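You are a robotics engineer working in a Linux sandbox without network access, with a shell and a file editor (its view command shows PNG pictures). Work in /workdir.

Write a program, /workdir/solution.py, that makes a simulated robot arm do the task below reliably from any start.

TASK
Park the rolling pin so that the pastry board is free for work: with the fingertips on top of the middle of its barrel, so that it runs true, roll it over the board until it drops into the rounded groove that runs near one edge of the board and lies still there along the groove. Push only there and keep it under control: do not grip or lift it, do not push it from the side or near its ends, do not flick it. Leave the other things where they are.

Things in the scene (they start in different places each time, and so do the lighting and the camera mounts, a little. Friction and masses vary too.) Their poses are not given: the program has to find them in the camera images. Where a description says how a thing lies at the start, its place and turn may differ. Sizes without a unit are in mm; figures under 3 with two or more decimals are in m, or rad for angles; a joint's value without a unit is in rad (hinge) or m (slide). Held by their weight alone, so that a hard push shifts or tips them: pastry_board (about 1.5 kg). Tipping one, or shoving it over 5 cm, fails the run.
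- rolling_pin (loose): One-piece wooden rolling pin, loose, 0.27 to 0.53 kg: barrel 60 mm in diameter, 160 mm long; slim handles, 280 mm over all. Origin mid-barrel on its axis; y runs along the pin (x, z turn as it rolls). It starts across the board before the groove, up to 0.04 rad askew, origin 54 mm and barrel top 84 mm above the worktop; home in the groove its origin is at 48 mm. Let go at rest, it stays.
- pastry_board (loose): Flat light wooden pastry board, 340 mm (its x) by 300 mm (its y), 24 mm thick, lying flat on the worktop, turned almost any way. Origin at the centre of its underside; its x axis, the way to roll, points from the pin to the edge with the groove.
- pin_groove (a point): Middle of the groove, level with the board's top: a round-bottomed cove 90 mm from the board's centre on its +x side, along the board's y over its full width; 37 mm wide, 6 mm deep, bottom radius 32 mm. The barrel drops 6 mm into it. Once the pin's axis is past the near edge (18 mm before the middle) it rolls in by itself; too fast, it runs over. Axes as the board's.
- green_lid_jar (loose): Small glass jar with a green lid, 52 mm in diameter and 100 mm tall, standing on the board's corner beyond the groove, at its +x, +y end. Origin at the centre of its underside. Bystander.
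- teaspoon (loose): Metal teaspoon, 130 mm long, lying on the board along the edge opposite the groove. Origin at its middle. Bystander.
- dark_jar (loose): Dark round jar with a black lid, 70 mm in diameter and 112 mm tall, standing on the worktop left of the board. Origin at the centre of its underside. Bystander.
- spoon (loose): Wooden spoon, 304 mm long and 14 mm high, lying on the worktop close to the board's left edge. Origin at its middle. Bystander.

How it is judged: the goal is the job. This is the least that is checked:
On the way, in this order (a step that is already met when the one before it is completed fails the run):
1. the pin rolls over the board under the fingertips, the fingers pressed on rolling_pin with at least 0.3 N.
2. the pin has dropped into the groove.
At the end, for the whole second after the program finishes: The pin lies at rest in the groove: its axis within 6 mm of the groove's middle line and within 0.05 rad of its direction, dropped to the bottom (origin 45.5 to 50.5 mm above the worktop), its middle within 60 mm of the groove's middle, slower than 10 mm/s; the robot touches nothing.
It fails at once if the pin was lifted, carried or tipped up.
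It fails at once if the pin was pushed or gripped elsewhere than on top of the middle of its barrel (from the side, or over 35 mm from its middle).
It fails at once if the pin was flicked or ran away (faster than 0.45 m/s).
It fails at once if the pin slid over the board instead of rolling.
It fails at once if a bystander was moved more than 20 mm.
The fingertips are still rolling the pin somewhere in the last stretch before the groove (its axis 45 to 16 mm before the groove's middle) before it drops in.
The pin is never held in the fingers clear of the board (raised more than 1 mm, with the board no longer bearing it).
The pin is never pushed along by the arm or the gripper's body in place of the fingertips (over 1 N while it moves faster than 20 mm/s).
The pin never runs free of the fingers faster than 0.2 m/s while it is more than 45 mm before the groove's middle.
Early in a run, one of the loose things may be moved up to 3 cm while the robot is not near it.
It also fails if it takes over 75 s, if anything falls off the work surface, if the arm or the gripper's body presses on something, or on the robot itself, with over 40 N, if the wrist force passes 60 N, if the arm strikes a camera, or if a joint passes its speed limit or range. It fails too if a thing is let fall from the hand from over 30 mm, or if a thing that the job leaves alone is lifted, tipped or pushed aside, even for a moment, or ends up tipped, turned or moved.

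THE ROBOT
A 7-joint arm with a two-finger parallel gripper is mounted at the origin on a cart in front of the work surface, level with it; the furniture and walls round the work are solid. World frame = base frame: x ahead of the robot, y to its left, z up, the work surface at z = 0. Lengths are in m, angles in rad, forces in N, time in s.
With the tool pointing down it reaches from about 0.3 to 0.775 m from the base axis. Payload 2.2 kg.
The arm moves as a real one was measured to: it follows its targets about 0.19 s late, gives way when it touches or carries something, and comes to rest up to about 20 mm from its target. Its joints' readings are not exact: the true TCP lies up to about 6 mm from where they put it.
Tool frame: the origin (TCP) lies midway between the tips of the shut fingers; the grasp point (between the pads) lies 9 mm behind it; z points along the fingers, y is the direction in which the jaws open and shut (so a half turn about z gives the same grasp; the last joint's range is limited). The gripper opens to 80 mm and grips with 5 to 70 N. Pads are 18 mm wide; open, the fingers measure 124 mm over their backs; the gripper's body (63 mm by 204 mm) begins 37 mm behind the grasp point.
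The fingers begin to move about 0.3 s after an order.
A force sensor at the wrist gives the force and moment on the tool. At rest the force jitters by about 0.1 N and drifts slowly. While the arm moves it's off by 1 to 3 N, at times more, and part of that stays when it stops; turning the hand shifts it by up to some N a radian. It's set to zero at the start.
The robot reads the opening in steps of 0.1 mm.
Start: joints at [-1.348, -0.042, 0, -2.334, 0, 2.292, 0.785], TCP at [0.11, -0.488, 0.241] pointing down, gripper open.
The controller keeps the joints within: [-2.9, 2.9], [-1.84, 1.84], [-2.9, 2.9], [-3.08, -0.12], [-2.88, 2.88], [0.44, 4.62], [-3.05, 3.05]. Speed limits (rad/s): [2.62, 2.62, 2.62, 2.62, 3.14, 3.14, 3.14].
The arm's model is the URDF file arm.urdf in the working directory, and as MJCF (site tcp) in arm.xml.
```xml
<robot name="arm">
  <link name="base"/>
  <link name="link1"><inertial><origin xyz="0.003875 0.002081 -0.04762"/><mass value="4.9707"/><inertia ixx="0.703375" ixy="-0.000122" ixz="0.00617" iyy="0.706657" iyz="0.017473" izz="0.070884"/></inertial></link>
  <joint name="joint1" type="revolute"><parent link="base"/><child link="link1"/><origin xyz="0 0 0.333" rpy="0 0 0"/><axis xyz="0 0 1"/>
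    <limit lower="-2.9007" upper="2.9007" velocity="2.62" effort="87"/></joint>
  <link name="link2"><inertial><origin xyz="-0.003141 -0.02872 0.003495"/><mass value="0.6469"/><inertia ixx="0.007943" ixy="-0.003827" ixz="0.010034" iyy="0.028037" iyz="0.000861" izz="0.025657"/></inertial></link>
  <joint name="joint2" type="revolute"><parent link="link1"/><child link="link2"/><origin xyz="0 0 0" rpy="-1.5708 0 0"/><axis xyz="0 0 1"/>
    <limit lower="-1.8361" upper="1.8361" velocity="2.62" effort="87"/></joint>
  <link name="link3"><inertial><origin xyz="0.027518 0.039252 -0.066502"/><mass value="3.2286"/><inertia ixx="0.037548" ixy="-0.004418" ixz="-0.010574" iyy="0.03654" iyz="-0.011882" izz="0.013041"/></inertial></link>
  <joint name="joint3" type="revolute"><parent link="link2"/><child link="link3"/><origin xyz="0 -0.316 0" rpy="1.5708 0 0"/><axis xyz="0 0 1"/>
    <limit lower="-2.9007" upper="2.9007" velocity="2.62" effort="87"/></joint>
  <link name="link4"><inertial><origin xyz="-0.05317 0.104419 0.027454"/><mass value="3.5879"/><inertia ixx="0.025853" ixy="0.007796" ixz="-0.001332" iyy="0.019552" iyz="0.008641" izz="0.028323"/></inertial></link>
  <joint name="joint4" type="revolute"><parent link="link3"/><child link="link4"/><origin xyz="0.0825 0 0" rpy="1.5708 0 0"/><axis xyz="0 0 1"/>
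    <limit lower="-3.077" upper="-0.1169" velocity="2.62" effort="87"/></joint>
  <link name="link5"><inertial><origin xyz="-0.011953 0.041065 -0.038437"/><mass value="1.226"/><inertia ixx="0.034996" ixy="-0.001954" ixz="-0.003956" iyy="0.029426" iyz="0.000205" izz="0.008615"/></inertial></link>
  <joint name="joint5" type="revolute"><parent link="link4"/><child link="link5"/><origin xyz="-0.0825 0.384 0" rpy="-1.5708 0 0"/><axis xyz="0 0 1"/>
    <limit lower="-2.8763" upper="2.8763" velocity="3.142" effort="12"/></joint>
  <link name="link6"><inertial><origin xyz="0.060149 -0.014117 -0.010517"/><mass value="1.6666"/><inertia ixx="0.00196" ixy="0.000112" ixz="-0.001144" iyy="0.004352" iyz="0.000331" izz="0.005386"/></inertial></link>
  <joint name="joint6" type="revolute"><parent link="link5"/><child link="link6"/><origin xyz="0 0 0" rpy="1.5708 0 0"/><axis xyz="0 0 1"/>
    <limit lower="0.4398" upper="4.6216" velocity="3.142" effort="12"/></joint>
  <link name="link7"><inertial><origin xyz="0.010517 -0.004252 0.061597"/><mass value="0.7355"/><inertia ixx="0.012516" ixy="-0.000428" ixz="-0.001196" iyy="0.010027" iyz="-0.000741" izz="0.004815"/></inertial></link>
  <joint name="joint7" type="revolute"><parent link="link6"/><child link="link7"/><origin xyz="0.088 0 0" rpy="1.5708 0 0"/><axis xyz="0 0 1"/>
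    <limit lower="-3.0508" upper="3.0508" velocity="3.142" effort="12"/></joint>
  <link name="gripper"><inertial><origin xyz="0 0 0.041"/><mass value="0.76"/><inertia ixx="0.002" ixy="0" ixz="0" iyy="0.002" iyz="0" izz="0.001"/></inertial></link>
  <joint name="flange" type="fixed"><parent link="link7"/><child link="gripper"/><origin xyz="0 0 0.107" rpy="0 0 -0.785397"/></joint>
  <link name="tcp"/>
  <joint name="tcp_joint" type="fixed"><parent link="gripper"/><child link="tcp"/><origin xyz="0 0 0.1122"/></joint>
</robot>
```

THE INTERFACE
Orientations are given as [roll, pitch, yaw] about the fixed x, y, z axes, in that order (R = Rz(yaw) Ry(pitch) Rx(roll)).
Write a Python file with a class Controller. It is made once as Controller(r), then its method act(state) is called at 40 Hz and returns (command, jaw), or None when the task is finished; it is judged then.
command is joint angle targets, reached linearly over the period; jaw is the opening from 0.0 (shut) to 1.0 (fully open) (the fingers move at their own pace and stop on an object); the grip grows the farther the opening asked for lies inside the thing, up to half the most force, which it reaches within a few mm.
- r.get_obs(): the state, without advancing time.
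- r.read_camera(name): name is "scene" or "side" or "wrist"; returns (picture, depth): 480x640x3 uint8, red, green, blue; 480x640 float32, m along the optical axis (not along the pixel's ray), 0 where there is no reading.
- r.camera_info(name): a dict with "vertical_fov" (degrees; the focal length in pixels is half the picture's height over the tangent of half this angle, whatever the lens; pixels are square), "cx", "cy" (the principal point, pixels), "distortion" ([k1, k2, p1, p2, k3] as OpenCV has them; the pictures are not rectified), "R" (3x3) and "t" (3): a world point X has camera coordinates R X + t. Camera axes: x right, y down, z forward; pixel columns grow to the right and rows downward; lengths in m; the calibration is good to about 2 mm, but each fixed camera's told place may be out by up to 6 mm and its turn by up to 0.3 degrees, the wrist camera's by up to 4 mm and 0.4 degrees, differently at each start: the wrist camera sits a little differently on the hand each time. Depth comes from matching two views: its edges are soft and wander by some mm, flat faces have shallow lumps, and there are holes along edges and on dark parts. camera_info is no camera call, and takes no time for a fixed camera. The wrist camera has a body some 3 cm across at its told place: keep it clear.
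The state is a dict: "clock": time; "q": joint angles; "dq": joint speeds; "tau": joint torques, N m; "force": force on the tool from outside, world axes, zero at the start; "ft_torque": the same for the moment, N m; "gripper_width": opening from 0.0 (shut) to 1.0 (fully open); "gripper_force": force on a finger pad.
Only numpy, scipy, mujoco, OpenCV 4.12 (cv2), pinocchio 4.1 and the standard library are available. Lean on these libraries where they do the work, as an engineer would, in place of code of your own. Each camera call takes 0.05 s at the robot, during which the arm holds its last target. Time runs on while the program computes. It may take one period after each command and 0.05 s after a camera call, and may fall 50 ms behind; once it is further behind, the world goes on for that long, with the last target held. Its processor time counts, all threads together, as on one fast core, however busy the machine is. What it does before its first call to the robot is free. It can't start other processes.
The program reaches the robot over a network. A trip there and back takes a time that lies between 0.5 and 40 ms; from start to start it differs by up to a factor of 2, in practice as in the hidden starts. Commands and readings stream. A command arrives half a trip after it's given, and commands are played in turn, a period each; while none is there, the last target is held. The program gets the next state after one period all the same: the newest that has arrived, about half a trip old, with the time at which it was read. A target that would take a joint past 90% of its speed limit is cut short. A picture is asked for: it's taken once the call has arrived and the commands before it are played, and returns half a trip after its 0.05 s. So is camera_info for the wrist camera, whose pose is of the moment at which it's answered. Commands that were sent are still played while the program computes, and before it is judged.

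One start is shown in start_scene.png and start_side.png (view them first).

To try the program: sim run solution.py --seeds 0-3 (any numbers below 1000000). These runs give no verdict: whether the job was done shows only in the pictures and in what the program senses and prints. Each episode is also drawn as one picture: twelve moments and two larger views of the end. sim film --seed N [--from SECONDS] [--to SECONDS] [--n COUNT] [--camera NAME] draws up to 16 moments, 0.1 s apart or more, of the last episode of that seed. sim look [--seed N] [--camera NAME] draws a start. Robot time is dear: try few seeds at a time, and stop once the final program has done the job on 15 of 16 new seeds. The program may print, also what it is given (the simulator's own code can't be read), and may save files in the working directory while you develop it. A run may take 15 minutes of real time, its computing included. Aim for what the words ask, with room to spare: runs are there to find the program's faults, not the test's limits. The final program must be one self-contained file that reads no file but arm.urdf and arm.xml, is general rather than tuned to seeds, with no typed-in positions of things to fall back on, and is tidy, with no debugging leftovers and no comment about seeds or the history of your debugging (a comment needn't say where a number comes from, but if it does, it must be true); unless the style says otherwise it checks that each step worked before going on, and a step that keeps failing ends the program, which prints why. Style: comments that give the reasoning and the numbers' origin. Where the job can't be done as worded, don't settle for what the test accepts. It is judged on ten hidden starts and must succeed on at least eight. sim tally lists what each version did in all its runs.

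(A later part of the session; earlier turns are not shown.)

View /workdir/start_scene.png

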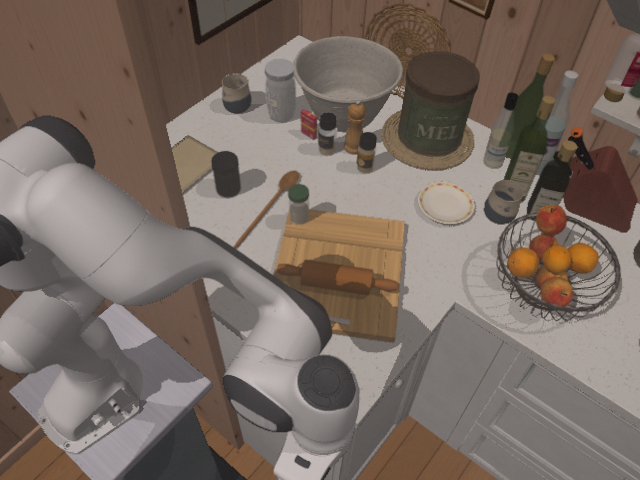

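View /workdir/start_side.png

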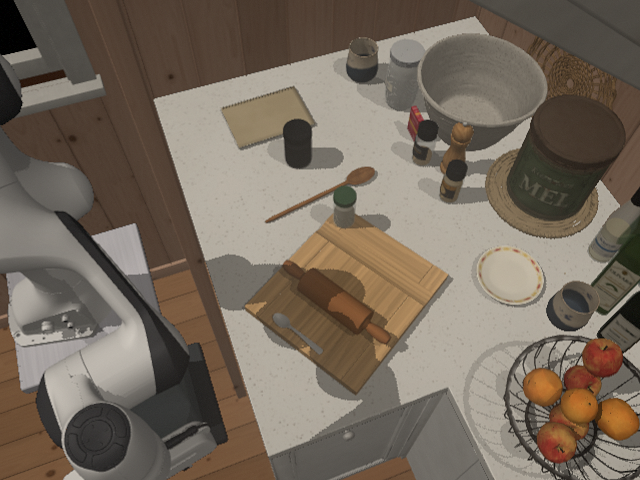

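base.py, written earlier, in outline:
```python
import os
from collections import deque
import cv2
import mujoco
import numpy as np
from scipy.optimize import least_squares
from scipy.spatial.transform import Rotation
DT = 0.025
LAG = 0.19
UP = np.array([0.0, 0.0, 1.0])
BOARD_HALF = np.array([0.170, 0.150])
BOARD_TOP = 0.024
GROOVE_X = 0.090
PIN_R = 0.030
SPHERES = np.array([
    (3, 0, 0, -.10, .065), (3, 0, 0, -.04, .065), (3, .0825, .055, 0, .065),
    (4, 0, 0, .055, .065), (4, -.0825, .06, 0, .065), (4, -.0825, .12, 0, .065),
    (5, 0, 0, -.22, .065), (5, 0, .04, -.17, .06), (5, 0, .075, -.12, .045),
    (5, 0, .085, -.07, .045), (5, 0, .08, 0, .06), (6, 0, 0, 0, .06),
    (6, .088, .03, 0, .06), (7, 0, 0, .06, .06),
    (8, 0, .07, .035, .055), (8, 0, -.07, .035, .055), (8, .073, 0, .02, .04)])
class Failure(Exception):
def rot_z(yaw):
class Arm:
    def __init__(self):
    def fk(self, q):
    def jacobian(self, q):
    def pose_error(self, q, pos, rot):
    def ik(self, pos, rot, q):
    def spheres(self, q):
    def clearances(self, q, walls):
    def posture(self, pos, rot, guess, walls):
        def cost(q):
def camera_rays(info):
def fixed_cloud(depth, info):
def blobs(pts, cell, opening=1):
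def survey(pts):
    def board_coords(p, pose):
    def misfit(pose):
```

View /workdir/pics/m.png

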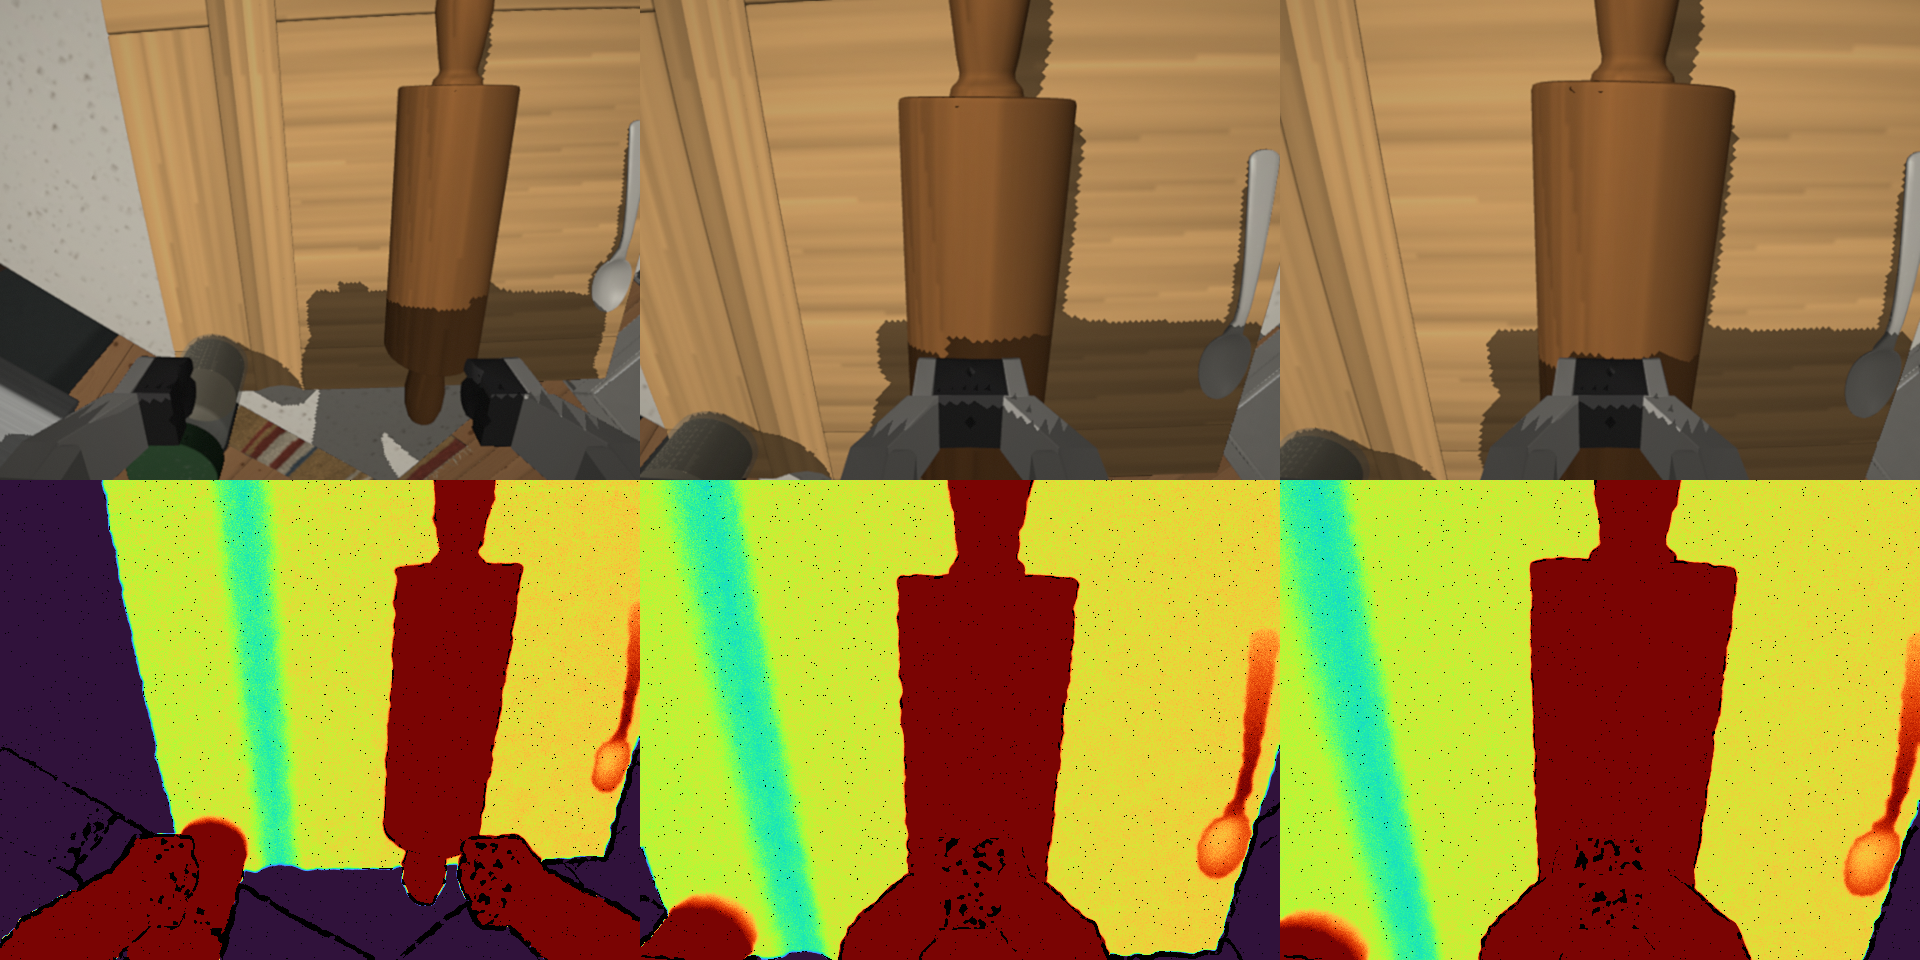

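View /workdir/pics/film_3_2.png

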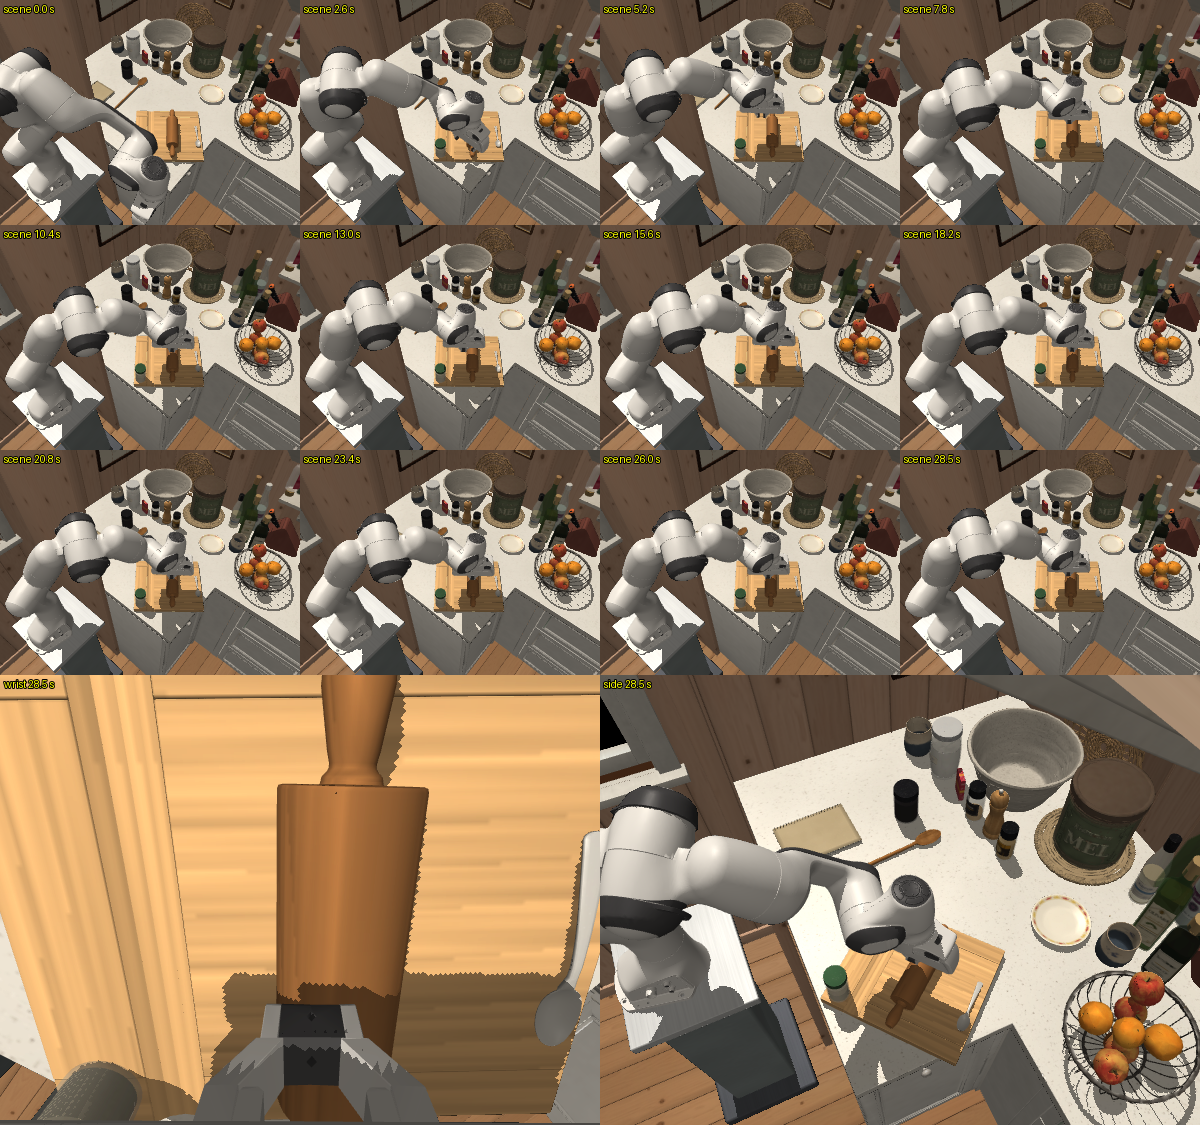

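```bash
cd /workdir; cat > a6.py <<'E'
from base import *
import pickle,glob
np.set_printoptions(precision=2,suppress=True,linewidth=200)
arm=Arm();m,d=arm.model,arm.data
log,pics=pickle.load(open(sorted(glob.glob('d/e1*'))[-1],'rb'))
t=np.array([l[2]['clock'] for l in log]);C=np.array([l[1] for l in log]);g=lambda k:np.array([l[2][k] for l in log])
Q,DQ,TAU,F=g('q'),g('dq'),g('tau'),g('force');tag=np.array([l[0] for l in log])
J=np.array([arm.jacobian(q) for q in Q]);G=[]
for q,v in zip(Q,DQ):
    d.qpos[:]=q;d.qvel[:]=v;mujoco.mj_forward(m,d);G.append(d.qfrc_bias.copy())
T=TAU-np.array(G)
from scipy.signal import savgol_filter
V=savgol_filter(DQ,5,2,axis=0)
print(np.diff(t)[:20]*1e3)
for i in range(390,900,12):print(tag[i],T[i],V[i]*100)
for dl in (.025,.04,.05,.06,.075,.09):
    E=np.array([np.interp(t-dl,t,C[:,j]) for j in range(7)]).T-Q
    k=(t>1)&(t<21.2)
    A=[];
    for n in np.where(k)[0]:
        A.append(np.c_[np.diag(E[n]),J[n,:3].T@J[n,:3]@E[n],J[n,3:].T@J[n,3:]@E[n],-np.diag(V[n]),-J[n,:3].T@J[n,:3]@V[n],-J[n,3:].T@J[n,3:]@V[n],np.eye(7)])
    A=np.vstack(A);y=T[k].ravel();x=np.linalg.lstsq(A,y,rcond=None)[0];print(dl,x,np.std(A@x-y),np.std(y))
E
python a6.py
```

```text
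[525.  25.  25.  25.  25.  25.  25.  25.  25.  25.  25.  25.  25.  25.  25.  25.  25.  25.  25.  25.]
go2 [ 0.55 -2.3   0.07  1.5  -0.93  0.55  0.54] [ 0.05 -0.    0.01  0.04  0.04 -0.03 -0.04]
x [ 0.6  -2.66  0.04  1.52 -1.03  0.58  0.55] [-0.01 -0.15 -0.01  0.07 -0.01 -0.01 -0.08]
x [ 0.7  -2.79  0.86 -0.56 -0.82  0.57  0.59] [ 0.65 -2.39 -0.09 -3.78  0.09  2.85  1.86]
x [ 0.33 -2.68  1.48 -0.15 -0.54  0.55  0.5 ] [ -0.02  -8.56   0.06 -13.58   0.     6.89   3.63]
x [-0.35 -2.58  1.57 -0.13 -0.28  0.57  0.53] [ -0.01  -9.16   1.44 -13.41   0.06   6.02   4.17]
x [-1.09 -2.42  1.55 -0.13  0.15  0.58  0.49] [  0.07  -8.8    1.55 -13.24  -0.01   6.07   4.04]
x [-1.53 -2.25  1.25  0.06  0.37  0.62  0.5 ] [-0.18 -3.93  0.14 -4.03  0.05  1.08  0.78]
x [-1.25 -2.39  1.4  -0.23  0.33  0.55  0.54] [-0.37  0.05 -0.04 -0.1   0.02  0.14 -0.  ]
x [-1.38 -2.24  0.81  0.91  0.12  0.49  0.46] [-0.59  0.02 -0.05  0.02  0.05 -0.06  0.04]
x [-1.27 -0.82 -0.17  1.64 -0.12 -0.1   0.41] [-0.1  -0.04 -0.32  5.94  0.03 -0.09 -0.01]
x [-0.47  0.19 -0.29  1.49 -0.46 -0.75  0.04] [-0.    5.54 -2.09  9.43 -0.03 -0.06 -0.02]
x [ 0.37 -0.28 -0.14  1.62 -0.92 -0.9  -0.31] [ 0.05  9.33 -1.18 13.02 -0.03 -5.65 -0.02]
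x [ 0.84 -0.29  0.16  1.21 -0.99 -0.88 -0.47] [ 1.63  7.66 -1.64 10.91 -1.18 -4.22  0.01]
x [ 0.59 -0.31 -0.01  1.6  -1.01 -0.89 -0.41] [ 0.41  0.5  -0.01  0.45  0.05 -0.19 -0.03]
z [ 0.57 -0.32 -0.17  1.5  -1.   -0.85 -0.44] [ 0.02 -0.05  0.   -0.08 -0.01 -0.06  0.02]
z [ 0.55 -1.84  1.35  1.6  -0.39 -0.87 -0.51] [ 0.05  0.04 -0.    3.67 -0.1  -2.99 -1.05]
z [-0.33 -2.89  1.59  1.62  0.4  -0.8  -0.56] [-0.02 -1.49  2.62  3.19 -0.01 -4.75 -0.67]
z [-1.26 -2.7   1.47  1.55  0.71 -0.94 -0.52] [-0.02 -6.45  2.35  0.74  5.76 -5.54 -3.2 ]
z [-1.28 -2.07  1.32  1.25  0.65 -0.81 -0.58] [-0.04 -1.94  0.4   0.01  0.58 -1.24 -0.39]
z [-1.29 -2.29  1.44  1.31  0.68 -0.79 -0.56] [-0.17  0.04  0.04 -0.02 -0.05 -0.07 -0.18]
z [-1.11 -1.43  0.97  0.68  0.39 -0.89 -0.5 ] [ 0.04 -0.09  0.02 -0.1   0.03  0.02 -0.04]
z [-0.71  0.12 -0.34 -0.25 -0.36 -0.7  -0.46] [ 0.02  2.54 -0.14 -0.09 -0.01  0.08  0.03]
z [ 0.3  -0.25 -0.09  0.11 -1.06 -0.15 -0.3 ] [-0.05  5.86 -2.13  0.02 -1.46  0.02 -0.06]
z [ 0.77 -0.39  0.08  0.63 -0.99  0.52 -0.11] [ 2.18  5.06 -3.36 -0.04 -3.98  0.04 -0.02]
z [ 0.64 -0.39 -0.06  0.82 -1.    0.53 -0.19] [ 0.24  0.02 -0.   -0.1   0.06  0.18 -0.09]
int2 [ 0.58 -0.46 -0.05  0.68 -1.05  0.63 -0.08] [-0.03  0.03 -0.03  0.03 -0.   -0.11  0.01]
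int2 [ 0.57  0.02 -0.03  0.63 -0.98  0.56 -0.44] [-0.02  1.7  -0.03 -0.05 -0.37  0.81  0.  ]
int2 [ 0.14 -0.37 -0.11  0.82 -0.91  0.58 -0.59] [ 0.04  2.57 -0.14 -0.04 -0.03  1.49 -4.05]
int2 [-0.11 -0.31 -0.04  1.07 -0.81  0.63 -0.57] [ 0.02  0.67 -0.2   0.12 -0.05  0.5  -3.56]
int2 [-0.45 -0.29 -0.14  1.34 -0.69  0.55 -0.51] [ 0.04  0.07 -0.05 -0.08  0.04  0.05 -1.33]
touch [-0.81 -0.35 -0.15  1.48 -0.6   0.57 -0.54] [-0.03 -0.04 -0.01  0.02  0.09 -0.03 -0.03]
touch [-0.4  -0.08 -0.07  1.28 -0.81  0.53 -0.65] [-0.    1.81 -0.86  0.11 -0.02  1.51 -0.02]
touch [-0.02 -0.21 -0.07  1.3  -1.09  0.58 -0.52] [-0.03  2.62 -1.14  0.   -1.24  2.07  0.03]
touch [ 0.27 -0.16 -0.06  1.36 -1.01  0.65 -0.44] [-0.05  2.5  -0.86 -0.03 -2.02  1.95  0.04]
touch [ 0.63 -0.2  -0.    1.41 -1.03  0.58 -0.34] [ 0.31  2.47 -1.2  -0.03 -2.    2.09  0.06]
touch [ 0.6  -0.29 -0.05  1.41 -1.03  0.51 -0.23] [ 1.41  2.14 -2.01 -0.06 -1.79  1.96 -0.06]
touch [ 0.64  0.52 -0.31  0.88 -1.05  0.42 -0.2 ] [ 1.23  0.36 -1.29  0.94 -1.67  1.34  0.07]
touch [ 0.72  1.51 -0.58  0.15 -1.04  0.28 -0.08] [ 1.25  0.31 -1.46  0.73 -1.54  1.43 -0.05]
touch [ 0.81  2.48 -0.91 -0.42 -0.97  0.1   0.01] [ 1.19  0.32 -1.5   0.84 -1.51  1.39 -0.03]
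touch [ 0.84  2.88 -1.06 -0.84 -1.06 -0.    0.08] [ 0.41  0.09 -0.45  0.23 -0.26  0.07 -0.01]
touch [ 0.9   2.94 -1.09 -0.88 -0.94  0.03  0.03] [-0.03 -0.14  0.07  0.02 -0.02  0.08 -0.03]
roll [ 1.11  2.96 -0.77 -1.81 -0.84  0.02  0.06] [ 0.01  0.06  0.01 -0.03 -0.21 -0.08 -0.02]
roll [ 1.33  2.82 -0.24 -3.23 -0.91  0.07  0.15] [ 0.02 -0.01 -0.08 -0.28 -0.43  0.52  0.08]
0.025 [ 45.71  41.18  45.15  17.19  33.5   28.33  17.05 242.9    2.86  10.41  10.77  10.13   4.37   3.23   5.37   2.32  38.61   1.4    0.16  -0.27   0.23   0.18  -0.13   0.01  -0.13] 0.18704370406696905 0.9625759103145529
0.04 [ 46.68  41.    45.8   17.53  33.88  28.22  17.   261.1    3.21  10.23  10.29   9.58   4.49   3.17   5.07   2.24  39.04   1.35   0.18  -0.22   0.22   0.11  -0.12  -0.01  -0.12] 0.17083807202976514 0.9625759103145529
0.05 [ 47.29  40.83  46.06  17.69  34.12  28.14  16.97 272.9    3.42  10.09   9.95   9.15   4.53   3.14   4.85   2.19  39.03   1.31   0.2   -0.18   0.21   0.07  -0.11  -0.03  -0.12] 0.16083751753574016 0.9625759103145529
0.06 [ 47.86  40.66  46.19  17.83  34.35  28.07  16.94 283.65   3.61   9.91   9.6    8.69   4.54   3.08   4.62   2.14  38.58   1.26   0.21  -0.15   0.21   0.03  -0.11  -0.04  -0.12] 0.1520548451400832 0.9625759103145529
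0.075 [ 48.67  40.38  46.12  17.96  34.66  27.95  16.91 298.42   3.86   9.6    9.04   7.94   4.49   3.     4.27   2.07  37.37   1.17   0.23  -0.11   0.2   -0.02  -0.1   -0.06  -0.12] 0.14119664621932848 0.9625759103145529
0.09 [ 49.39  40.13  45.8   18.02  34.95  27.87  16.88 310.52   4.05   9.22   8.47   7.14   4.37   2.86   3.9    1.98  35.31   1.07   0.25  -0.08   0.2   -0.07  -0.09  -0.07  -0.11] 0.13394586839128675 0.9625759103145529
```

```bash
cd /workdir; cat >> a6.py <<'E'
print()
from scipy.signal import lfilter
for dl in (0.0,.025,.05,.075,.1,.125):
  for tf in (0.001,.04,.08,.12):
    tt=np.arange(0,t[-1],.005);Cf=np.array([np.interp(tt-dl,t,C[:,j]) for j in range(7)]).T
    a=np.exp(-.005/tf);Cf=lfilter([1-a],[1,-a],Cf-Cf[0],axis=0)+Cf[0]
    E=np.array([np.interp(t,tt,Cf[:,j]) for j in range(7)]).T-Q
    k=(t>1)
    A=[];
    for n in np.where(k)[0]:
        A.append(np.c_[np.diag(E[n]),J[n,:3].T@J[n,:3]@E[n],J[n,3:].T@J[n,3:]@E[n],-np.diag(V[n]),-J[n,:3].T@J[n,:3]@V[n],-J[n,3:].T@J[n,3:]@V[n],np.eye(7)])
    A=np.vstack(A);y=T[k].ravel();x=np.linalg.lstsq(A,y,rcond=None)[0];print(dl,tf,x,'%.3f'%np.std(A@x-y))
E
python a6.py | tail -24
```

```text
0.0 0.001 [ 42.04  36.37  45.27  19.07  32.73  26.42  15.64 315.39   3.35  10.65  10.79  10.83   5.92   3.56   5.53   2.01  59.54   1.7    0.18  -0.03   0.17  -0.14  -0.13  -0.06  -0.11] 0.246
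0.0 0.04 [ 44.56  37.72  47.98  19.31  33.85  26.66  15.69 324.46   4.14  10.02   9.95   9.9    5.63   3.51   4.95   1.95  51.41   1.53   0.19  -0.01   0.15  -0.16  -0.11  -0.07  -0.11] 0.193
0.0 0.08 [ 46.6   39.08  49.05  19.14  34.82  26.95  15.85 330.38   4.52   8.94   8.88   8.23   4.92   3.06   4.18   1.76  41.02   1.27   0.21  -0.     0.14  -0.17  -0.1   -0.08  -0.1 ] 0.157
0.0 0.12 [ 47.92  40.43  49.45  18.73  35.61  27.18  16.03 333.08   4.68   7.54   7.68   6.32   3.99   2.26   3.28   1.43  29.47   1.     0.22   0.     0.14  -0.18  -0.08  -0.08  -0.1 ] 0.142
0.025 0.001 [ 43.81  37.25  47.37  19.25  33.5   26.56  15.64 321.98   3.97  10.29  10.25  10.32   5.77   3.61   5.17   2.    54.45   1.6    0.19  -0.01   0.15  -0.15  -0.12  -0.07  -0.11] 0.208
0.025 0.04 [ 46.04  38.49  48.83  19.23  34.5   26.81  15.76 329.1    4.48   9.45   9.29   8.93   5.26   3.4    4.5    1.91  45.47   1.36   0.2   -0.     0.14  -0.17  -0.1   -0.07  -0.1 ] 0.165
0.025 0.08 [ 47.73  39.72  49.07  18.77  35.32  27.08  15.93 333.34   4.7    8.17   8.1    7.02   4.36   2.76   3.65   1.66  34.41   1.07   0.21   0.     0.13  -0.18  -0.09  -0.08  -0.1 ] 0.142
0.025 0.12 [ 48.7   40.96  49.18  18.16  35.97  27.25  16.09 334.79   4.82   6.6    6.79   5.03   3.31   1.8    2.69   1.25  22.44   0.81   0.22   0.01   0.14  -0.18  -0.08  -0.08  -0.1 ] 0.140
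0.05 0.001 [ 45.4   38.06  48.55  19.27  34.19  26.72  15.7  327.23   4.39   9.79   9.63   9.47   5.48   3.56   4.75   1.98  48.78   1.45   0.2   -0.01   0.14  -0.16  -0.11  -0.07  -0.11] 0.176
0.05 0.04 [ 47.3   39.19  48.92  18.97  35.05  26.97  15.87 332.47   4.66   8.74   8.55   7.75   4.76   3.17   3.99   1.84  39.04   1.15   0.21   0.     0.14  -0.17  -0.09  -0.08  -0.1 ] 0.146
0.05 0.08 [ 48.63  40.27  48.61  18.22  35.71  27.18  16.03 335.26   4.79   7.27   7.24   5.71   3.69   2.35   3.07   1.51  27.44   0.87   0.22   0.01   0.14  -0.18  -0.08  -0.08  -0.1 ] 0.139
0.05 0.12 [ 49.25  41.41  48.63  17.45  36.23  27.28  16.14 335.59   4.91   5.57   5.85   3.72   2.58   1.24   2.06   1.03  15.15   0.62   0.23   0.01   0.14  -0.18  -0.07  -0.08  -0.1 ] 0.147
0.075 0.001 [ 46.77  38.8   48.91  19.11  34.8   26.88  15.8  331.14   4.61   9.15   8.92   8.36   5.04   3.39   4.26   1.93  42.56   1.25   0.21   0.     0.14  -0.17  -0.1   -0.08  -0.1 ] 0.153
0.075 0.04 [ 48.33  39.78  48.45  18.5   35.49  27.11  15.99 334.7    4.73   7.9    7.73   6.44   4.13   2.81   3.43   1.72  32.2    0.94   0.22   0.01   0.14  -0.18  -0.09  -0.08  -0.1 ] 0.140
0.075 0.08 [ 49.28  40.72  47.84  17.5   35.99  27.26  16.11 336.29   4.83   6.27   6.32   4.37   2.95   1.81   2.45   1.3   20.17   0.67   0.23   0.01   0.14  -0.18  -0.08  -0.08  -0.1 ] 0.145
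0.075 0.12 [ 49.57  41.78  47.95  16.65  36.38  27.27  16.17 335.57   4.98   4.47   4.86   2.4    1.82   0.58   1.4    0.76   7.66   0.45   0.23   0.01   0.14  -0.18  -0.07  -0.08  -0.1 ] 0.161
0.1 0.001 [ 47.91  39.45  48.6   18.75  35.3   27.04  15.93 333.82   4.7    8.37   8.15   7.09   4.48   3.09   3.73   1.83  35.9    1.03   0.21   0.     0.14  -0.18  -0.09  -0.08  -0.1 ] 0.142
0.1 0.04 [ 49.11  40.27  47.6   17.83  35.81  27.22  16.09 335.99   4.74   6.94   6.84   5.08   3.4    2.32   2.83   1.53  25.02   0.74   0.22   0.01   0.14  -0.18  -0.08  -0.08  -0.1 ] 0.144
0.1 0.08 [ 49.71  41.08  46.94  16.64  36.16  27.29  16.16 336.57   4.85   5.18   5.34   3.04   2.15   1.17   1.79   1.05  12.68   0.49   0.23   0.01   0.14  -0.18  -0.07  -0.08  -0.1 ] 0.159
0.1 0.12 [ 49.68  42.1   47.25  15.8   36.45  27.2   16.17 334.76   5.05   3.3    3.83   1.11   1.04  -0.17   0.7    0.45   0.05   0.29   0.23   0.     0.15  -0.18  -0.07  -0.08  -0.1 ] 0.179
0.125 0.001 [ 48.8   39.98  47.82  18.17  35.67  27.17  16.06 335.47   4.71   7.46   7.29   5.73   3.79   2.66   3.14   1.68  28.86   0.82   0.22   0.01   0.14  -0.18  -0.08  -0.08  -0.1 ] 0.142
0.125 0.04 [ 49.65  40.65  46.56  16.99  36.02  27.29  16.17 336.5    4.72   5.88   5.89   3.73   2.6    1.72   2.18   1.3   17.59   0.55   0.23   0.01   0.14  -0.18  -0.08  -0.08  -0.1 ] 0.157
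0.125 0.08 [ 49.92  41.35  46.03  15.69  36.24  27.26  16.17 336.19   4.89   4.02   4.33   1.74   1.34   0.44   1.1    0.74   5.03   0.33   0.23   0.     0.15  -0.18  -0.07  -0.08  -0.1 ] 0.177
0.125 0.12 [ 49.59  42.38  46.6   14.96  36.42  27.08  16.15 333.16   5.11   2.11   2.78  -0.15   0.28  -0.99  -0.02   0.1   -7.64   0.14   0.23   0.     0.15  -0.17  -0.06  -0.08  -0.1 ] 0.199
```

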